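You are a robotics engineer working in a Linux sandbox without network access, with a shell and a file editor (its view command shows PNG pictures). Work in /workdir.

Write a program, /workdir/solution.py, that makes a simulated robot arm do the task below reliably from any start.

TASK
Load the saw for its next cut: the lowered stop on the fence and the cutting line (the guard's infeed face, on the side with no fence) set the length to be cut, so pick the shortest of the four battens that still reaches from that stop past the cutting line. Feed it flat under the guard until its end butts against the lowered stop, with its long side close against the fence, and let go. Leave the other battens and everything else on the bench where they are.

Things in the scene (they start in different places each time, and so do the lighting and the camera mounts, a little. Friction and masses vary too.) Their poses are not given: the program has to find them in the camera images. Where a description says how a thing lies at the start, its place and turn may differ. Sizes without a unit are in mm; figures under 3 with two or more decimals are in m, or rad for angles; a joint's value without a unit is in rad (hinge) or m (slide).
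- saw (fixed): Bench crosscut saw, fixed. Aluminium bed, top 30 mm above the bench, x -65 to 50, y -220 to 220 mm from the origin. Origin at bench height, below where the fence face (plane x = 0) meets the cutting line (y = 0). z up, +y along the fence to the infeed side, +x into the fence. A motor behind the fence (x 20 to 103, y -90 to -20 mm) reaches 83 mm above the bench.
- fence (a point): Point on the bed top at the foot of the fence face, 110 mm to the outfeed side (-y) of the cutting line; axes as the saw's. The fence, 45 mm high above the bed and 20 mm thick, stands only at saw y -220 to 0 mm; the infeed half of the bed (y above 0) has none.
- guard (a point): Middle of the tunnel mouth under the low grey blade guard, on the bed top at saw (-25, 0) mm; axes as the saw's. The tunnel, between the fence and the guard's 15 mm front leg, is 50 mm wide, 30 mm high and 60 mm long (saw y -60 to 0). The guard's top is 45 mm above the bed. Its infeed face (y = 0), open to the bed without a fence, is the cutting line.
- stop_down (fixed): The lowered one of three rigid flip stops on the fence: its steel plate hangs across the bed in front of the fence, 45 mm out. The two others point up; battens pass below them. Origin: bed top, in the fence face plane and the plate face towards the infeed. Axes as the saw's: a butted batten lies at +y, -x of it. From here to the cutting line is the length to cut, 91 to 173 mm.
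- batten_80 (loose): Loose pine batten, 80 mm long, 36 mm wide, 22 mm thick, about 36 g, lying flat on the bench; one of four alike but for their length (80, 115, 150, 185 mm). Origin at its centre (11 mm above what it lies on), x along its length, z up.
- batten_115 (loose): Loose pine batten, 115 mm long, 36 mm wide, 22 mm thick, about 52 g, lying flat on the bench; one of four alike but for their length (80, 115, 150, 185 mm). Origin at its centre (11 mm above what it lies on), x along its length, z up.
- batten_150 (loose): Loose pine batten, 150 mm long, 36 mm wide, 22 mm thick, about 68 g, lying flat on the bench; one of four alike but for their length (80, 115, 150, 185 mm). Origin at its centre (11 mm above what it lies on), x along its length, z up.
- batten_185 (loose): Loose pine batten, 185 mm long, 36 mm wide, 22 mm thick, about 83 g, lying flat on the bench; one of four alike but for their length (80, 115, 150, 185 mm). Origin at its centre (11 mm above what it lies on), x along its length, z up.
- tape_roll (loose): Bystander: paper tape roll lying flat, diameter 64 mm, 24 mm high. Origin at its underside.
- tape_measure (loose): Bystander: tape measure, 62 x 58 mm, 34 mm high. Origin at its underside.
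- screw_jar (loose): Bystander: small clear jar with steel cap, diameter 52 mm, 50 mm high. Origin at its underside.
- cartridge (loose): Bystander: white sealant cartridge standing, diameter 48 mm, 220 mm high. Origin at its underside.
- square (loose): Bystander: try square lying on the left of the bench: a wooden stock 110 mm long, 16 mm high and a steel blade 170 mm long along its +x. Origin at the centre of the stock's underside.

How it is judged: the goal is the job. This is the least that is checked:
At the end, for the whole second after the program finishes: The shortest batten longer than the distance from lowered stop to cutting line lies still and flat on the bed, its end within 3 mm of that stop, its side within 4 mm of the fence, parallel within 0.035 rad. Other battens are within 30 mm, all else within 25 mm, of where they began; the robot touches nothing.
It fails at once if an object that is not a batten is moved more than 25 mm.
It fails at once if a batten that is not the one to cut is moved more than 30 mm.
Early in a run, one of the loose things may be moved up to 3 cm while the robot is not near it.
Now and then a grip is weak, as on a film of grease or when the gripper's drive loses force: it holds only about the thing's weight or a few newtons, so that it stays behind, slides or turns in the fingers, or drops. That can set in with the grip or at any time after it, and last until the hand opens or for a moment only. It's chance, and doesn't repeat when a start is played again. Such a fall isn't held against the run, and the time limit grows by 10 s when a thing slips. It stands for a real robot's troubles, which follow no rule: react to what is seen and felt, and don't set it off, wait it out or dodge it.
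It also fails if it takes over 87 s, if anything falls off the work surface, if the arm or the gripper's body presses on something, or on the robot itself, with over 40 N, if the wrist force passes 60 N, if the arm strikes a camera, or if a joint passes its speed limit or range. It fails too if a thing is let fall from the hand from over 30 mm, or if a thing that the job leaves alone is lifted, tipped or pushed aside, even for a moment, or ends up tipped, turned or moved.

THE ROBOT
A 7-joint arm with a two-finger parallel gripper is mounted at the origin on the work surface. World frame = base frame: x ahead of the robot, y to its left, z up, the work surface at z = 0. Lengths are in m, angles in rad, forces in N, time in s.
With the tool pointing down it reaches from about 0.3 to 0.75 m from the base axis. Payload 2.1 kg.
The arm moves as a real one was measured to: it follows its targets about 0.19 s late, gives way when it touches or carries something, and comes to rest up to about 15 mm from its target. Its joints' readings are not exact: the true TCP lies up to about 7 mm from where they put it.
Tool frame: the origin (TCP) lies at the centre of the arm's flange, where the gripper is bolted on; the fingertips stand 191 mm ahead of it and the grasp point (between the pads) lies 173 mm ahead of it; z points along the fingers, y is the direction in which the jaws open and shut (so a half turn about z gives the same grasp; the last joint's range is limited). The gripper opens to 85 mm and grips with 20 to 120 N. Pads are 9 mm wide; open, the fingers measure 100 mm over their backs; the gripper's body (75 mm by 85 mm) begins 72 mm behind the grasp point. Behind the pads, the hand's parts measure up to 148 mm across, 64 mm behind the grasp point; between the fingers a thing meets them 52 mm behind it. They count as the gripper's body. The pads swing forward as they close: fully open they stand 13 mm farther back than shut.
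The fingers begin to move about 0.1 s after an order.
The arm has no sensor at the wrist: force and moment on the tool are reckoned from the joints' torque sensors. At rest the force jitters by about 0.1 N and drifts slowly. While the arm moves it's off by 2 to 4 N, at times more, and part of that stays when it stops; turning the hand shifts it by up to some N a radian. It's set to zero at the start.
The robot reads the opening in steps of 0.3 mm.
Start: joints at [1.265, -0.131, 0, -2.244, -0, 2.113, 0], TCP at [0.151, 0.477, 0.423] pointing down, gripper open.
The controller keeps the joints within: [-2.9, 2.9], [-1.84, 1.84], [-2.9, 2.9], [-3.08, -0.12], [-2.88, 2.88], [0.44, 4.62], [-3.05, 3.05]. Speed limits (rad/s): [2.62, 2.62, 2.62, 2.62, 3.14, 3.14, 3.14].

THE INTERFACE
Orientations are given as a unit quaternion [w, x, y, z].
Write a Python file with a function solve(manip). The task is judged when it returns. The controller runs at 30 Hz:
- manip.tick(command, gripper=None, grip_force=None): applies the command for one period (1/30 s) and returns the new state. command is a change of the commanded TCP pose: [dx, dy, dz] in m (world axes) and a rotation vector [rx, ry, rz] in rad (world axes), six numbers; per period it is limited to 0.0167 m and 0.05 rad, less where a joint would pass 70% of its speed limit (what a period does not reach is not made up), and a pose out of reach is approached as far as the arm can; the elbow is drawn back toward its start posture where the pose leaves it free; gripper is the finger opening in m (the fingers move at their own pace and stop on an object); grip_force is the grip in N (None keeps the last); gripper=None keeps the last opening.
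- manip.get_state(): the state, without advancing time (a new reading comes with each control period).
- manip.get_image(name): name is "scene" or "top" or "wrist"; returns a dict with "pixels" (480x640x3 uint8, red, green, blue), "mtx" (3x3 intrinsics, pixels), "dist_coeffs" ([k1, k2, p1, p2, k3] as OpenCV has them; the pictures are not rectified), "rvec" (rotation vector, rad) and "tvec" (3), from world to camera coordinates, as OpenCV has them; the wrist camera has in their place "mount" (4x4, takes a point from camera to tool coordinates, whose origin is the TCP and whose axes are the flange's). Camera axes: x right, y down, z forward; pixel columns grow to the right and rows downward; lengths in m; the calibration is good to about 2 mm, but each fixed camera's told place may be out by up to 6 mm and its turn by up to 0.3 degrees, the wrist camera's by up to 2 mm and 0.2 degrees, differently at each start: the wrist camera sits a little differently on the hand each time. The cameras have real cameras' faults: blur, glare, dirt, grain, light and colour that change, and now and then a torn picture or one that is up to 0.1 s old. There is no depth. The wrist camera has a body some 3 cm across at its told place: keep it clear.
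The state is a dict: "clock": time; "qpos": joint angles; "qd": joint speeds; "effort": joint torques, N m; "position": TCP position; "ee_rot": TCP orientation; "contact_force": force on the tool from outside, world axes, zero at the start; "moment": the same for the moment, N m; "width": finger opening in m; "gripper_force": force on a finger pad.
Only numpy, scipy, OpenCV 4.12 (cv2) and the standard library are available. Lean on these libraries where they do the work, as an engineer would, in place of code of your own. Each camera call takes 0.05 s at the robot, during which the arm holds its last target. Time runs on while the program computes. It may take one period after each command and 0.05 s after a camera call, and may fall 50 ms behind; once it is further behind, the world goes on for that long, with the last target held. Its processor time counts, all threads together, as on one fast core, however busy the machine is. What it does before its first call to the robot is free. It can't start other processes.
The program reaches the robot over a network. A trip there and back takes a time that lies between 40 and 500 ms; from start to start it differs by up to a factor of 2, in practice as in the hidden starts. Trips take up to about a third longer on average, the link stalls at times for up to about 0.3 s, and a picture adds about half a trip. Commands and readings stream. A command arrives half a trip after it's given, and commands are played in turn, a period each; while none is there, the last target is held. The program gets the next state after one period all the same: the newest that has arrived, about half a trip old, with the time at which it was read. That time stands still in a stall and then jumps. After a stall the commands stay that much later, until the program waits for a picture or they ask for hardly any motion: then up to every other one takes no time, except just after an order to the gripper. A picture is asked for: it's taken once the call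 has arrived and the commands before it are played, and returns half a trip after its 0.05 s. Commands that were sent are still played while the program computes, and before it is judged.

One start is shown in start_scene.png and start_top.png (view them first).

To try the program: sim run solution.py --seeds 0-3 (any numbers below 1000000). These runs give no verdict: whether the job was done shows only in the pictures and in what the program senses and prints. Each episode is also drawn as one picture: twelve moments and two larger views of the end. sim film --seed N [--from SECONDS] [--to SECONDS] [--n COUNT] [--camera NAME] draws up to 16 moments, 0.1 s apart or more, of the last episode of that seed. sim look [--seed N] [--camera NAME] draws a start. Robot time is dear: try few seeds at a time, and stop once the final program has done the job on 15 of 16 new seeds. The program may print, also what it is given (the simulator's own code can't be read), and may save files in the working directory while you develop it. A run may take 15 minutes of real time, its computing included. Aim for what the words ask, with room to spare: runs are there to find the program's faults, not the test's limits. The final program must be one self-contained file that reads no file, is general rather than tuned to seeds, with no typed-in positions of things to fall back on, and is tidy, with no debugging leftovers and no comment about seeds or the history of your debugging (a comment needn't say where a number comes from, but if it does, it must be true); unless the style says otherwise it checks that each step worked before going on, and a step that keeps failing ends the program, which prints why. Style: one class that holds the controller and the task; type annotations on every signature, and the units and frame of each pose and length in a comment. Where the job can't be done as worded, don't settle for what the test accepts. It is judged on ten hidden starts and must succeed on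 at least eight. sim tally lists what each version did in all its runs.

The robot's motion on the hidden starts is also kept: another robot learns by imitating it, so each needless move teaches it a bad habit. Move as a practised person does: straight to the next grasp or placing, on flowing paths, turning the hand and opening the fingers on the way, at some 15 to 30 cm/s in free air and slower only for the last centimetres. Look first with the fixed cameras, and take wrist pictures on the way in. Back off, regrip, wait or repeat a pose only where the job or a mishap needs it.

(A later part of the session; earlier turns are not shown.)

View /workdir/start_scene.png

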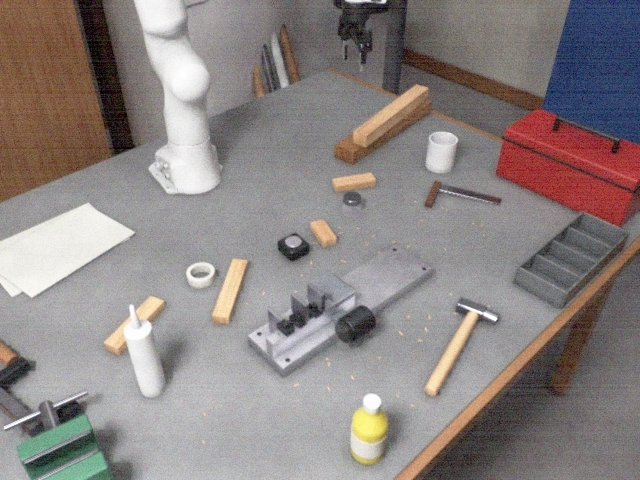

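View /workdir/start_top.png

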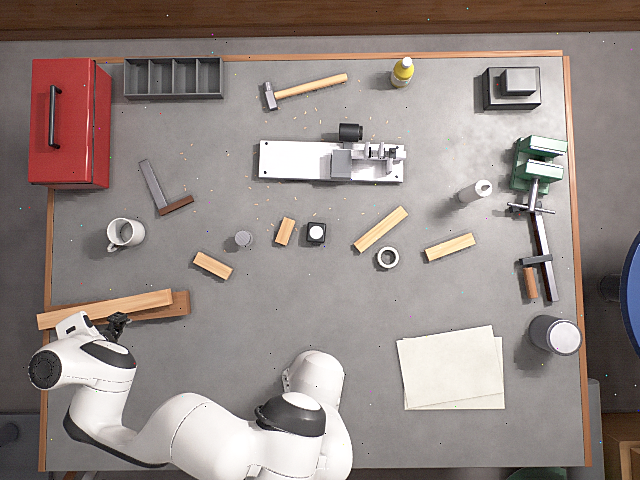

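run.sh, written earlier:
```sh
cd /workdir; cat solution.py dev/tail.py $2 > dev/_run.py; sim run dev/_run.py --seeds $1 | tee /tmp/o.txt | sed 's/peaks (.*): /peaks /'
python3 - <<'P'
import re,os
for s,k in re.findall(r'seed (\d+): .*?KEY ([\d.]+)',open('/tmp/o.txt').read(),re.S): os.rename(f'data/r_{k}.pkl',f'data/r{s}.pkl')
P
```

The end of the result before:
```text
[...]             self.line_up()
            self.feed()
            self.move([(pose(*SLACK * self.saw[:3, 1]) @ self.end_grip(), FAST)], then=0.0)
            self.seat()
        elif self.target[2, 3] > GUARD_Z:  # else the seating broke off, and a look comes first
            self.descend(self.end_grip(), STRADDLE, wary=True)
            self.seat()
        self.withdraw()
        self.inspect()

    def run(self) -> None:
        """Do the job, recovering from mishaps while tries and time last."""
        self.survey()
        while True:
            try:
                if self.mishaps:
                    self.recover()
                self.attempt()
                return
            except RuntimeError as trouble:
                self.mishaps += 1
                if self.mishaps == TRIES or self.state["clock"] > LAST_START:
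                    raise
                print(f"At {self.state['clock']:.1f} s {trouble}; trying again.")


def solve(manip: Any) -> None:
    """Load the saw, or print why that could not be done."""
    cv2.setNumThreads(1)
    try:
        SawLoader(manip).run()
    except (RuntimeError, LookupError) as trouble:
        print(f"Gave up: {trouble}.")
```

```bash
cd /workdir && cat -n solution.py | sed -n 1,520p
```

```bash
cd /workdir && cat -n solution.py | sed -n 520,780p
```

```bash
cd /workdir && cat -n solution.py | sed -n 780,1100p; cat dev/run.sh; cat dev/ed.py; cat dev/truth.py
```

```text
     1	"""Load the crosscut saw with the shortest batten that reaches past the cutting line.
     2	
     3	The fixed cameras find the saw, its lowered stop and the battens. The hand takes the
     4	batten by its middle, lays it on the bed and feeds it until the fingers reach the guard,
     5	then shifts its grip to the very end and slides it along the fence to the stop. Wrist
     6	pictures on the way in correct the grasp and the feed; a last one checks the result.
     7	
     8	Lengths are in m, angles in rad, forces in N and times in s unless marked otherwise.
     9	A pose is a 4x4 matrix; a twist is a shift (m) and a rotation vector (rad). Frames:
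    10	  world   the robot's base, z up, the bench at z = 0.
    11	  saw     on the bench below fence face and cutting line; +x into the fence, +y to the infeed.
    12	  batten  at its centre, z up, x along it towards the end that enters the guard last.
    13	  hand    between the fingertips, z up the fingers, y across the jaws, the camera at -x.
    14	"""
    15	from __future__ import annotations
    16	
    17	from contextlib import suppress
    18	from typing import Any, Callable, Sequence
    19	
    20	import cv2
    21	import numpy as np
    22	from numpy.typing import ArrayLike
    23	from scipy import ndimage
    24	from scipy.interpolate import BSpline
    25	from scipy.optimize import minimize
    26	from scipy.spatial.transform import Rotation
    27	
    28	Array = np.ndarray
    29	View = dict[str, Any]  # a picture's channels, its lens, and "camera": the camera's pose in world
    30	
    31	DT = 1 / 30  # s, control period
    32	FINE = 0.0005  # m, grid for close measurements in a picture
    33	GAMMA = 2.2  # takes brightness back to linear light, in which blur shifts no edge
    34	
    35	# Battens, m.
    36	LENGTHS = (0.080, 0.115, 0.150, 0.185)
    37	WIDTH, THICK = 0.036, 0.022
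    38	
    39	# Bystanders that may stand beside a batten, m: height and radius of a circle they show, and
    40	# the radius they take up. The jar, the tape roll, the tape measure (its label).
    41	ROUND_THINGS = ((0.050, 0.0225, 0.028), (0.024, 0.032, 0.032), (0.034, 0.020, 0.035))
    42	
    43	# The saw's shape, m, saw frame.
    44	BED_X, BED_Y, BED_Z = (-0.065, 0.050), 0.220, 0.030
    45	GUARD_Y, GUARD_Z = -0.060, 0.075
    46	BOLTS = np.array([[x, y, BED_Z] for x in (-0.050, 0.040) for y in (-0.202, 0.202)])
    47	MOTOR = np.array([[0.080, -0.050, BED_Z]])  # a point the motor covers, seen from above
    48	BLOCK_X, BLOCK_LENGTH, BLOCK_Z = (-0.005, 0.023), 0.020, 0.092  # a stop's black hinge block
    49	PLATE_X, PLATE_THICK, PLATE_Z = (-0.043, -0.015), 0.010, 0.079  # a lowered stop's plate
    50	RAISED_X, RAISED_Z = (0.019, 0.029), 0.137  # where a raised plate shows behind the fence
    51	CUT_RANGE = (0.088, 0.176)  # lengths to cut that are searched
    52	
    53	# The job, m.
    54	TIP_HEIGHT = 0.008  # fingertips above the batten's underside
    55	PAD_HALF, FINGER_HALF, FINGER_THICK = 0.0045, 0.009, 0.009  # half widths of pad and finger; its thickness
    56	HOVER = 0.100  # fingertips above the batten's centre for a wrist picture
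    57	CLEAR_Z = 0.170  # world z at which the fingertips clear the saw
    58	LINE_UP_Y, LINE_UP_LIFT = 0.110, 0.054  # saw y, and height above the bed, for the picture of the saw
    59	ENTRY_GAP, ENTRY_LIFT = 0.006, 0.003  # batten to fence and to bed at the tunnel's mouth
    60	FEED_END = 0.022  # saw y of the fingers when they let go in front of the guard
    61	BED_PRESS, FENCE_PRESS, STOP_PRESS = 0.001, 0.001, 0.009  # aimed past each, so the soft arm leans on it
    62	TOE_IN = 0.02  # rad, by which the batten's leading end is steered into the fence
    63	LEAN = 0.2  # rad, of the hand away from the guard
    64	GAP_LIMIT, SHORT_LIMIT = 0.0036, 0.0040  # camera readings, to fence and stop, that call for seating again
    65	OPEN, LOOKING, STRADDLE, EMPTY = 0.085, 0.070, 0.058, 0.017  # finger openings
    66	GRIP_FORCE, FORCE_LIMIT = 45.0, 16.0  # N: the grip; the contact force that ends a move
    67	FAST, SLOW = 0.28, 0.06  # m/s: in free air; for the last centimetres
    68	TRIES, LAST_START = 6, 62.0  # tries at the job; s after which no new try begins
    69	
    70	# The arm: modified Denavit-Hartenberg rows (a in m, d in m, alpha in rad).
    71	LINKS = ((0, 0.333, 0), (0, 0, -np.pi / 2), (0, 0.316, np.pi / 2), (0.0825, 0, np.pi / 2),
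    72	         (-0.0825, 0.384, -np.pi / 2), (0, 0, np.pi / 2), (0.088, 0.107, np.pi / 2))
    73	HAND = np.array([[1, 0, 0, 0], [0, -1, 0, 0], [0, 0, -1, 0.190], [0, 0, 0, 1.0]])  # in tool, m
    74	NEAREST, REACH = 0.38, 0.79  # m from the base axis: for corners on the way; for any pose
    75	WRIST_RANGE = 2.85  # rad either way, of the last joint
    76	SLACK = 0.0015  # m, travel that the readings show but the hand does not make when it turns back
    77	# How it follows its targets, fitted to free-air moves; SI units, per joint or per world axis.
    78	JOINT_STIFFNESS = np.diag([40, 28, 50, 25, 35, 24, 10.0])
    79	TOOL_STIFFNESS = np.diag([380, 380, 380, 15, 15, 15.0])
    80	JOINT_DAMPING = np.diag([6, 6.8, 5.8, 5.4, 4, 2.3, 1.4])
    81	TOOL_DAMPING = np.diag([37, 37, 37, 2, 2, 2.0])
    82	JOINT_INERTIA = np.diag([0.4, 1.0, 0.45, 0.3, 0.2, 0.14, 0.08])
    83	TOOL_INERTIA = np.diag([3.7, 3.7, 6, 0, 0, 0])
    84	FRICTION = np.array([0.52, 0.92, 0.53, 0.72, 0.82, 0.73, 0.31])
    85	TORQUE_BIAS = np.array([-0.2, -0.95, -0.15, 0.05, 0.02, -0.12, 0.01])
    86	LIFT_BIAS = 0.6
    87	ELBOW_GAIN = 0.0227 * np.array([0, 1, 1, 1, 1, 1, 0])  # per period
    88	LEVER = np.array([1, 1, 1, 0.2, 0.2, 0.2])  # weighs a twist: 1 rad counts as 0.2 m
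    89	
    90	
    91	# ---------------------------------------------------------------- geometry
    92	
    93	def pose(x: float = 0, y: float = 0, z: float = 0,
    94	         yaw: float = 0, pitch: float = 0, roll: float = 0) -> Array:
    95	    """The pose with this origin (m) and these z-y-x angles (rad)."""
    96	    out = np.eye(4)
    97	    out[:3, :3] = Rotation.from_euler("ZYX", [yaw, pitch, roll]).as_matrix()
    98	    out[:3, 3] = x, y, z
    99	    return out
   100	
   101	
   102	def coordinates(frame: Array) -> Array:
   103	    """The inverse of pose(), with the yaw in -pi/2..3pi/2, the span the wrist works in."""
   104	    yaw, pitch, roll = Rotation.from_matrix(frame[:3, :3]).as_euler("ZYX")
   105	    return np.r_[frame[:3, 3], (yaw + np.pi / 2) % (2 * np.pi) - np.pi / 2, pitch, roll]
   106	
   107	
   108	def levelled(frame: Array, z: float) -> Array:
   109	    """A pose in world, made level and put at height z (m)."""
   110	    x, y, _, yaw, _, _ = coordinates(frame)
   111	    return pose(x, y, z, yaw)
   112	
   113	
   114	def relative(base: Array, frame: Array) -> Array:
   115	    """The pose of `frame` in `base`, both given in the same frame."""
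   116	    return np.linalg.solve(base, frame)
   117	
   118	
   119	def transform(frame: Array, points: ArrayLike) -> Array:
   120	    """Points (m) given in `frame`, expressed in its parent."""
   121	    return np.asarray(points) @ frame[:3, :3].T + frame[:3, 3]
   122	
   123	
   124	def displaced(frame: Array, twist: Array) -> Array:
   125	    """`frame` shifted, and turned about its own origin, by a twist in its parent's axes."""
   126	    out = frame.copy()
   127	    out[:3, :3] = cv2.Rodrigues(twist[3:])[0] @ frame[:3, :3]
   128	    out[:3, 3] += twist[:3]
   129	    return out
   130	
   131	
   132	def twist_between(start: Array, end: Array) -> Array:
   133	    """The twist, in the parent's axes, that displaces pose `start` to pose `end`."""
   134	    turn = Rotation.from_matrix(end[:3, :3] @ start[:3, :3].T).as_rotvec()
   135	    return np.r_[end[:3, 3] - start[:3, 3], turn]
   136	
   137	
   138	def kinematics(joints: Array) -> tuple[Array, Array]:
   139	    """The tool's pose in world and its 6x7 Jacobian at these joint angles (rad)."""
   140	    frame, axes, origins = np.eye(4), [], []
   141	    for (a, d, alpha), angle in zip(LINKS, joints):
   142	        c, s, ca, sa = np.cos(angle), np.sin(angle), np.cos(alpha), np.sin(alpha)
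   143	        frame = frame @ np.array([[c, -s, 0, a], [s * ca, c * ca, -sa, -d * sa],
   144	                                  [s * sa, c * sa, ca, d * ca], [0, 0, 0, 1]])
   145	        axes.append(frame[:3, 2])
   146	        origins.append(frame[:3, 3])
   147	    return frame, np.hstack([np.cross(axes, frame[:3, 3] - origins), axes]).T
   148	
   149	
   150	def wide_of_base(rows: Array) -> Array:
   151	    """Rows of coordinates() in world, with the inner ones moved out to where the elbow has room."""
   152	    out = rows.copy()
   153	    out[1:-1, :2] *= np.maximum(1, NEAREST / np.hypot(*rows[1:-1, :2].T))[:, None]
   154	    return out
   155	
   156	
   157	def curve(corners: Sequence[tuple[Array, float]]) -> Array:
   158	    """Round off a polygon of (pose, speed in m/s): rows of coordinates() and speed."""
   159	    rows = np.array([np.r_[coordinates(frame), speed] for frame, speed in corners])
   160	    degree = min(2, len(rows) - 1)
   161	    knots = np.r_[np.zeros(degree), np.linspace(0, 1, len(rows) - degree + 1), np.ones(degree)]
   162	    return BSpline(knots, rows, degree)(np.sin(np.linspace(0, np.pi / 2, 200)) ** 2)
   163	
   164	
   165	def timed(path: Array) -> Array:
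   166	    """One row of coordinates() a period along a curve(), easing off in bends and at the end."""
   167	    acceleration, turn_rate = 0.6, 1.1  # m/s^2, rad/s
   168	    moves = np.diff(path[:, :6], axis=0)
   169	    steps = np.linalg.norm(moves * LEVER, axis=1) + 1e-9
   170	    along = np.r_[0, np.cumsum(steps)]  # m
   171	    bends = np.linalg.norm(np.diff(moves * LEVER / steps[:, None], axis=0), axis=1) / steps[1:]  # 1/m
   172	    limits = [path[1:-1, 6], np.sqrt(1.5 * acceleration / (bends + 1e-9)), 0.02 + 5 * (along[-1] - along[1:-1]),
   173	              turn_rate * steps[1:] / (np.linalg.norm(moves[1:, 3:], axis=1) + 1e-9)]
   174	    speed = np.r_[0, np.min(limits, axis=0), 0]
   175	    speed = np.sqrt((speed ** 2 + 2 * acceleration * abs(along[:, None] - along)).min(axis=1))
   176	    times = np.r_[0, np.cumsum(2 * steps / (speed[1:] + speed[:-1]))]
   177	    ticks = np.arange(-DT, times[-1] + 3 * DT, DT)
   178	    rows = np.column_stack([np.interp(ticks, times, column) for column in path.T[:6]])
   179	    return ndimage.uniform_filter1d(rows, 5, axis=0, mode="nearest")
   180	
   181	
   182	# ---------------------------------------------------------------- vision
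   183	
   184	def make_view(image: dict[str, Any], camera: Array) -> View:
   185	    """Prepare a picture taken from pose `camera` (world): log brightness and woodiness."""
   186	    red, green, blue = cv2.split(image["pixels"].astype(np.float32) + 10)
   187	    warmth = np.log(blurred(red, 0.8) / blurred(blue, 0.8))
   188	    return {"grey": np.log((red + green + blue) / 3), "warmth": warmth - np.median(warmth[:300:4, ::4]),
   189	            "mtx": np.asarray(image["mtx"]), "dist": np.asarray(image["dist_coeffs"]),
   190	            "camera": camera, "clear": np.pad(np.ones((474, 634), np.uint8), 3)}
   191	
   192	
   193	def blurred(channel: Array, sigma: float) -> Array:
   194	    """Gaussian blur, sigma in pixels."""
   195	    return cv2.GaussianBlur(channel, None, sigma)
   196	
   197	
   198	def project(view: View, points: Array) -> Array:
   199	    """Pixels (column, row) of points (m, world)."""
   200	    local = transform(np.linalg.inv(view["camera"]), points)
   201	    return cv2.projectPoints(local, np.zeros(3), np.zeros(3), view["mtx"], view["dist"])[0][:, 0]
   202	
   203	
   204	def sample(channel: Array, pixels: Array) -> Array:
   205	    """A channel's values at pixels (..., column and row)."""
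   206	    return ndimage.map_coordinates(channel, [pixels[..., 1], pixels[..., 0]], order=1, mode="nearest")
   207	
   208	
   209	def mask(view: View, frame: Array, xs: ArrayLike, ys: ArrayLike, zs: ArrayLike) -> None:
   210	    """Mark as hidden what lies behind a box; its bounds are in m, in the pose `frame` (world)."""
   211	    corners = transform(relative(view["camera"], frame), [[x, y, z] for x in xs for y in ys for z in zs])
   212	    pixels = (corners / corners[:, 2:] @ view["mtx"].T)[:, :2]
   213	    cv2.fillConvexPoly(view["clear"], cv2.convexHull(pixels.astype(np.int32)), 0)
   214	
   215	
   216	def rectify(view: View, channel: str, plane: Array,
   217	            xs: Sequence[float], ys: Sequence[float], step: float) -> Array:
   218	    """A channel laid on the xy plane of a pose (world); rows span xs, columns ys, all in m."""
   219	    grid = np.array([[0, step, xs[0]], [step, 0, ys[0]], [0, 0, 1]])
   220	    homography = relative(view["camera"], plane)[:3, [0, 1, 3]] @ grid
   221	    size = round((ys[1] - ys[0]) / step), round((xs[1] - xs[0]) / step)
   222	    maps = cv2.initUndistortRectifyMap(view["mtx"], view["dist"], np.linalg.inv(homography),
   223	                                       np.eye(3), size, cv2.CV_32FC1)
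   224	    return cv2.remap(view[channel], *maps, cv2.INTER_CUBIC)
   225	
   226	
   227	def find_saw(view: View) -> Array | None:
   228	    """The saw's pose in world, from its bed's outline, bolts and motor seen from above."""
   229	    step, margin = 0.003, 85  # m a cell; cells kept free for the saw's own size
   230	    xs, ys = (0.10, 1.08), (-0.65, 0.65)  # m, world
   231	    plan = rectify(view, "grey", pose(z=BED_Z), xs, ys, step)
   232	    fine = blurred(plan, 0.8)
   233	    spots = cv2.morphologyEx(fine, cv2.MORPH_BLACKHAT, np.ones((7, 7), np.uint8))
   234	    spots = 0.5 * np.minimum(cv2.dilate(spots, np.ones((2, 2), np.uint8)), 0.6)
   235	    dark = 1.5 * np.clip(cv2.blur(plan, (81, 81)) - blurred(plan, 3), 0, 0.7)
   236	    slope = np.dstack(np.gradient(fine))
   237	    sides = [[x, y, 0] for x in BED_X for y in np.linspace(-0.21, 0.21, 15)]
   238	    ends = [[x, y, 0] for x in np.linspace(-0.06, 0.045, 6) for y in (-BED_Y, BED_Y)]
   239	    best, guess = 0.0, np.zeros(3)
   240	    for yaw in np.arange(-0.5, 0.5, 0.015):
   241	        turn = pose(yaw=yaw)
   242	        edges = cv2.split(0.8 * np.minimum(abs(cv2.transform(slope, turn[:2, :2].T)), 0.08))
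   243	        score = sum(cue[margin + i:i - margin, margin + j:j - margin]
   244	                    for cue, points in zip((spots, dark, *edges), (BOLTS, MOTOR, sides, ends))
   245	                    for i, j, _ in np.rint(transform(turn, points) / step).astype(int).tolist())
   246	        _, peak, _, (column, row) = cv2.minMaxLoc(score)
   247	        if peak > best:
   248	            best = peak
   249	            guess = np.array([xs[0] + (row + margin) * step, ys[0] + (column + margin) * step, yaw])
   250	    if best < 2.8:
   251	        return None
   252	    blobs = blurred(view["grey"], 1) - blurred(view["grey"], 2)
   253	
   254	    def bolt_brightness(place: Array) -> float:
< truncated lines 255-291 >
...s(view: View, z: float, known: dict[float, Array]) -> list[tuple[Array, float, float]]:
   292	    """Wooden boxes whose centres are at world height z: (pose in world, length, width), m.
   293	
   294	    The `known` battens (poses in world, by length) are left out, so that none merges with another.
   295	    """
   296	    step, xs, ys = 0.002, (0.05, 0.85), (-0.7, 0.7)  # m, world
   297	    warmth = blurred(rectify(view, "warmth", pose(z=z), xs, ys, step), 1)
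   298	    for length, batten in known.items():
   299	        corners = np.array([[-1, -1, 0], [1, -1, 0], [1, 1, 0], [-1, 1, 0]]) * (length / 2 + 0.008, WIDTH / 2 + 0.008, 0)
   300	        cells = (transform(batten, corners)[:, 1::-1] - (ys[0], xs[0])) / step
   301	        cv2.fillConvexPoly(warmth, cells.astype(np.int32), 0)
   302	    shapes = []
   303	    for level in (0.05, 0.075, 0.11, 0.16, 0.23, 0.32, 0.45):
   304	        wood = cv2.morphologyEx((warmth > level).astype(np.uint8), cv2.MORPH_OPEN,
   305	                                cv2.getStructuringElement(cv2.MORPH_ELLIPSE, (5, 5)))
   306	        for contour in cv2.findContours(wood, cv2.RETR_EXTERNAL, cv2.CHAIN_APPROX_SIMPLE)[0]:
   307	            area = cv2.contourArea(contour)
   308	            if not 0.0015 < area * step ** 2 < 0.016:
   309	                continue
   310	            (column, row), (a, b), degrees = cv2.minAreaRect(contour)
   311	            frame = pose(xs[0] + row * step, ys[0] + column * step, z,
   312	                         (np.pi / 2 if a > b else 0) - np.radians(degrees))
   313	            sight = relative(frame, view["camera"])[:3, 3]
   314	            flanks = THICK * abs(sight[:2] / sight[2])  # what the upright faces add to the outline
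   315	            if area > 0.75 * a * b and 0.25 < np.hypot(*frame[:2, 3]) < 0.8:
   316	                shapes.append((frame, (max(a, b) + 1) * step - flanks[0], (min(a, b) + 1) * step - flanks[1]))
   317	    return shapes
   318	
   319	
   320	def covers(batten: Array, length: float, other: Array) -> bool:
   321	    """Whether a batten (pose in world, length in m) covers the origin of pose `other`."""
   322	    x, y, _ = relative(batten, other)[:3, 3]
   323	    return abs(x) < length / 2 and abs(y) < 0.75 * WIDTH
   324	
   325	
   326	def find_battens(top: View, scene: View, saw: Array) -> dict[float, Array]:
   327	    """Poses in world, by length (m), of the battens seen on the bench; `saw` in world."""
   328	    shapes = [(frame, length, width, doubt) for view, doubt in ((top, 0), (scene, 0.005))
   329	              for frame, length, width in wooden_shapes(view, THICK / 2, {})
   330	              if relative(saw, frame)[0, 3] < BED_X[1] + WIDTH]
   331	    found: dict[float, Array] = {}
   332	    for wanted in reversed(LENGTHS):  # longest first: part of one must not pass for a shorter one
   333	        fits = [(np.hypot(length - wanted, 1.5 * (width - WIDTH)) + doubt, frame)
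   334	                for frame, length, width, doubt in shapes
   335	                if not any(covers(batten, size, frame) for size, batten in found.items())]
   336	        misfit, frame = min(fits, key=lambda fit: fit[0], default=(np.inf, None))
   337	        if misfit < 0.015:
   338	            found[wanted] = frame
   339	    return found
   340	
   341	
   342	def find_round_things(view: View, batten: Array) -> list[tuple[Array, float]]:
   343	    """Bystanders close beside a batten (pose in world): their centres (m, world) and radii (m)."""
   344	    step, span = 0.001, (-0.13, 0.13)  # m, batten frame
   345	    offsets = np.arange(-36, 37)[:, None] + 1j * np.arange(-36, 37)  # cells, as x + iy
   346	    sightings = []
   347	    for z, circle, radius in ROUND_THINGS:
   348	        plane = levelled(batten, z)
   349	        grey, clear = (rectify(view, channel, plane, span, span, step) for channel in ("grey", "clear"))
   350	        along, across = np.gradient(blurred(grey, 1))
   351	        # Squared, an edge's direction no longer depends on which of its sides is the brighter.
   352	        edges = clear * (along + 1j * across) ** 2 / (along ** 2 + across ** 2 + 0.008 ** 2)
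   353	        ring = np.exp(-0.5 * (abs(offsets) - circle / step) ** 2)
   354	        radial = ring * np.exp(2j * np.angle(offsets))
   355	        score = cv2.filter2D(edges.real, -1, radial.real) + cv2.filter2D(edges.imag, -1, radial.imag)
   356	        score /= np.maximum(cv2.filter2D(clear, cv2.CV_32F, ring), 0.6 * ring.sum())
   357	        for cell in np.argwhere((score > 0.52) & (score == ndimage.maximum_filter(score, 41))):
   358	            x, y = span[0] + cell * step
   359	            if abs(x) < 0.09 and 0.034 < abs(y) < 0.09:
   360	                sightings.append((score[tuple(cell)], transform(plane, [x, y, 0]), radius))
   361	    return [(centre, radius) for peak, centre, radius in sightings
   362	            if not any(other > peak and np.linalg.norm((place - centre)[:2]) < 0.02 for other, place, _ in sightings)]
   363	
   364	
   365	def find_mouth(view: View, saw: Array) -> float:
   366	    """The cutting line's y (m) in the pose `saw` (world), from the dark lines on bed and guard."""
   367	    step, span = 0.0005, 0.024  # m
   368	    ys = -span + step * np.arange(round(2 * span / step))
   369	
   370	    def line(z: float, xs: Sequence[float]) -> Array:
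   371	        grey, clear = (rectify(view, channel, saw @ pose(z=z), xs, (-span, span), step)
   372	                       for channel in ("grey", "clear"))
   373	        dark = cv2.morphologyEx(blurred(grey, 1), cv2.MORPH_BLACKHAT, np.ones((1, 11), np.uint8))
   374	        return ndimage.gaussian_filter1d((np.minimum(dark, 0.25) * clear).sum(axis=0), 2) * step
   375	
   376	    score = line(BED_Z, (-0.049, -0.001)) + line(GUARD_Z - 0.002, (-0.062, 0.003))
   377	    return float(ys[((score + 0.0003) * np.exp(-0.5 * (ys / 0.025) ** 2)).argmax()])
   378	
   379	
   380	def find_overhang(view: View, saw: Array) -> float | None:
   381	    """How far (m) a batten sticks out of the guard, as far as can be seen; `saw` in world."""
   382	    strip = rectify(view, "warmth", saw @ pose(z=BED_Z + THICK), (-0.034, -0.014), (0, 0.13), FINE).mean(axis=0)
   383	    peak = strip[:40].argmax()
   384	    level = (strip[peak] + np.percentile(strip[peak:], 10)) / 2
   385	    if strip[peak] - level < 0.04:
   386	        return None
   387	    return float(FINE * (peak + np.argmax(strip[peak:] < level) - 0.5))
   388	
   389	
   390	def find_gap(view: View, saw: Array, ys: Sequence[float]) -> float:
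   391	    """A batten's distance (m) from the fence, by its outer edge over a span of saw y (m); `saw` in world."""
   392	    xs = (-0.054, -0.028)  # m, saw frame
   393	    grey, warmth = (rectify(view, channel, saw @ pose(z=BED_Z + THICK), xs, ys, FINE).mean(axis=1)
   394	                    for channel in ("grey", "warmth"))
   395	    wood = np.exp(GAMMA * grey) * np.maximum(warmth - np.percentile(warmth, 20) - 0.03, 0)
   396	    rise = ndimage.gaussian_filter1d(wood, 2, order=1)
   397	    return float(-WIDTH - xs[0] - FINE * rise[:-10].argmax())
   398	
   399	
   400	def edge(start: ArrayLike, end: ArrayLike) -> Array:
   401	    """Rows of (point in m, direction) along a straight edge, short of its corners."""
   402	    span = np.subtract(end, start)
   403	    size = np.linalg.norm(span)
   404	    points = start + np.arange(0.003, size - 0.002, 0.002)[:, None] * span / size
   405	    return np.hstack([points, np.broadcast_to(span / size, points.shape)])
   406	
   407	
   408	def batten_outline(length: float, eye: Array) -> Array:
   409	    """A batten's outline, anticlockwise as seen from point `eye`; m, batten frame."""
   410	    half = np.diag([length, WIDTH, THICK]) / 2
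   411	    faces = [(axis, sign * half[axis]) for axis in range(3) for sign in (-1, 1)]
   412	    edges = []
   413	    for i, seen in faces:
   414	        for j, hidden in faces:
   415	            if i != j and (eye - seen) @ seen > 0 >= (eye - hidden) @ hidden:
   416	                along = half[3 - i - j] * np.sign(np.cross(seen, hidden).sum())
   417	                edges.append(edge(seen + hidden - along, seen + hidden + along))
   418	    return np.vstack(edges)
   419	
   420	
   421	def saw_outline(eye: Array) -> Array:
   422	    """The saw's plainest edges from point `eye`, above the infeed or the guard; m, saw frame."""
   423	    front, back = BED_X
   424	    edges = [edge([x, 0.008, BED_Z], [x, BED_Y, BED_Z]) for x in (front, back)]
   425	    if eye[1] < 0:
   426	        corners = [[x, y, GUARD_Z] for x, y in ((0, 0.001), (front, 0.001), (front, GUARD_Y),
   427	                                                (0, GUARD_Y), (0, -CUT_RANGE[0]))]
   428	        edges += [edge(start, end) for start, end in zip(corners, corners[1:])]
   429	        edges.append(edge([front, GUARD_Y - 0.012, BED_Z], [front, -BED_Y, BED_Z]))
   430	    return np.vstack(edges)
   431	
   432	
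   433	def fit_outline(view: View, channel: str, outline: Callable[[Array], Array], guess: Array,
   434	                spread: Sequence[float], reach: int) -> tuple[Array, float]:
   435	    """Fit an outline to a picture's edges: its pose in world, and the share of it confirmed.
   436	
   437	    `spread` is how far the pose `guess` (world) may be out, as a twist in its own axes;
   438	    `reach` is how far edges are sought at first, in pixels. Wood is warmer than what lies
   439	    around it; an edge in brightness may go either way.
   440	    """
   441	    image = blurred(view[channel] if channel == "warmth" else np.exp(GAMMA * view[channel]), 1.0)
   442	    scale = np.r_[spread, 0.7 if channel == "warmth" else 0.2]  # last: swelling by blur, pixels
   443	    unknowns, share = np.zeros(7), 0.0
   444	
   445	    def placed(values: Array) -> Array:
   446	        return guess @ displaced(np.eye(4), (values * scale)[:6])
   447	
   448	    for radius in (reach, reach, max(reach // 2, 5), 5, 4):
   449	        frame = placed(unknowns)
   450	        points, directions = np.hsplit(outline(relative(frame, view["camera"])[:3, 3]), 2)
   451	        pixels = project(view, transform(frame, points))
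   452	        ahead = project(view, transform(frame, points + 0.001 * directions)) - pixels
   453	        normals = ahead[:, ::-1] * [-1, 1] / np.linalg.norm(ahead, axis=1, keepdims=True)
   454	        offsets = np.arange(-radius, radius + 0.1, 0.25)
   455	        probes = pixels[:, None] + offsets[:, None] * normals[:, None]
   456	        profiles = sample(image, probes)
   457	        slopes = -4 * ndimage.gaussian_filter(profiles, (1.2, 2), order=(0, 1), mode="nearest")
   458	        if channel == "grey":
   459	            slopes = abs(slopes) / profiles.mean(axis=1, keepdims=True)
   460	        slopes *= sample(view["clear"], probes)
   461	        peaks = (slopes * np.exp(-0.5 * (offsets / radius) ** 2)).argmax(axis=1)
   462	        strength = slopes[np.arange(len(peaks)), peaks]
   463	        visible = sample(view["clear"], pixels) > 0
   464	        weights = visible * np.clip(strength / 0.04, 0, 1) ** 2
   465	        moved = [project(view, transform(placed(unknowns + 0.01 * unit), points)) for unit in np.eye(7)[:6]]
   466	        jacobian = np.column_stack([*(100 * ((moved - pixels) * normals).sum(axis=2)), np.ones(len(points))])
   467	        wanted = offsets[peaks] + jacobian[:, :6] @ unknowns[:6]
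   468	        jacobian[:, 6] *= scale[6]
   469	        for tolerance in np.geomspace(radius, 0.8, 10):  # pixels
   470	            misses = wanted - jacobian @ unknowns
   471	            weighted = jacobian.T * 0.5 * weights / (1 + (misses / tolerance) ** 2) ** 2
   472	            unknowns = np.linalg.solve(weighted @ jacobian + np.eye(7), weighted @ wanted)
   473	        share = ((abs(misses) < 2) & (weights > 0.2)).sum() / max(visible.sum(), 20)
   474	    return placed(unknowns), float(share)
   475	
   476	
   477	# ---------------------------------------------------------------- the robot
   478	
   479	class SawLoader:
   480	    """Drives the arm along smooth paths, and does the job with it.
   481	
   482	    A step that finds it has not worked raises RuntimeError; run() then recovers or gives up.
   483	    """
   484	
   485	    def __init__(self, manip: Any) -> None:
   486	        self.manip = manip
   487	        self.state = manip.get_state()
   488	        self.posture = np.array(self.state["qpos"])  # rad, the joints at the start
   489	        self.joints = self.posture.copy()  # rad, where the joints are meant to be
   490	        self.rates = np.zeros(7)  # rad/s, how fast they are meant to turn
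   491	        self.sliding = np.zeros(7)  # -1..1, the share of each joint's friction fed forward
   492	        self.commanded = kinematics(self.joints)[0]  # tool pose in world, as sent to the robot
   493	        self.home = self.commanded @ HAND  # hand pose in world, out of the fixed cameras' way
   494	        self.target = self.home  # hand pose in world that the arm is to hold
   495	        self.trim = np.zeros(6)  # twist in world that makes up for what the arm's model misses
   496	        self.history = [(self.target, self.trim, False)] * 40  # a period each: target, trim, touching
   497	        self.delay = 10  # periods from a command to the reading of its effect
   498	        self.backlog = 0  # periods that stalls of the link may have added to it
   499	        self.stale = 0  # periods since a new reading came
   500	        self.opening = OPEN  # m, as ordered
   501	        self.saw = np.eye(4)  # saw pose in world
   502	        self.cut = 0.0  # m, from the lowered stop to the cutting line
   503	        self.length = 0.0  # m, of the batten to load
   504	        self.batten = np.eye(4)  # its pose in world, as last seen or felt
   505	        self.held: Array | None = None  # its pose in hand, while it is gripped
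   506	        self.mishaps = 0  # steps that have failed so far
   507	        self.missed: list[float] = []  # m, batten x, where picks have just failed
   508	        self.leaned = False  # whether it lay other than flat when it was picked
   509	        self.entered = False  # whether its end is under the guard
   510	        self.beside: list[tuple[Array, float]] = []  # bystanders beside it: centre in world, radius; m
   511	        self.others: dict[float, Array] = {}  # the other battens' poses in world, by length in m
   512	
   513	    # ------------------------------------------------------------ control
   514	
   515	    def hand(self) -> Array:
   516	        """The hand's pose in world, as last read."""
   517	        return kinematics(self.state["qpos"])[0] @ HAND
   518	
   519	    def step(self, target: Array, touching: bool = False, relaxing: bool = False) -> None:
   520	        """Steer the hand to pose `target` (world) for a period, feeding friction and lag forward.
```

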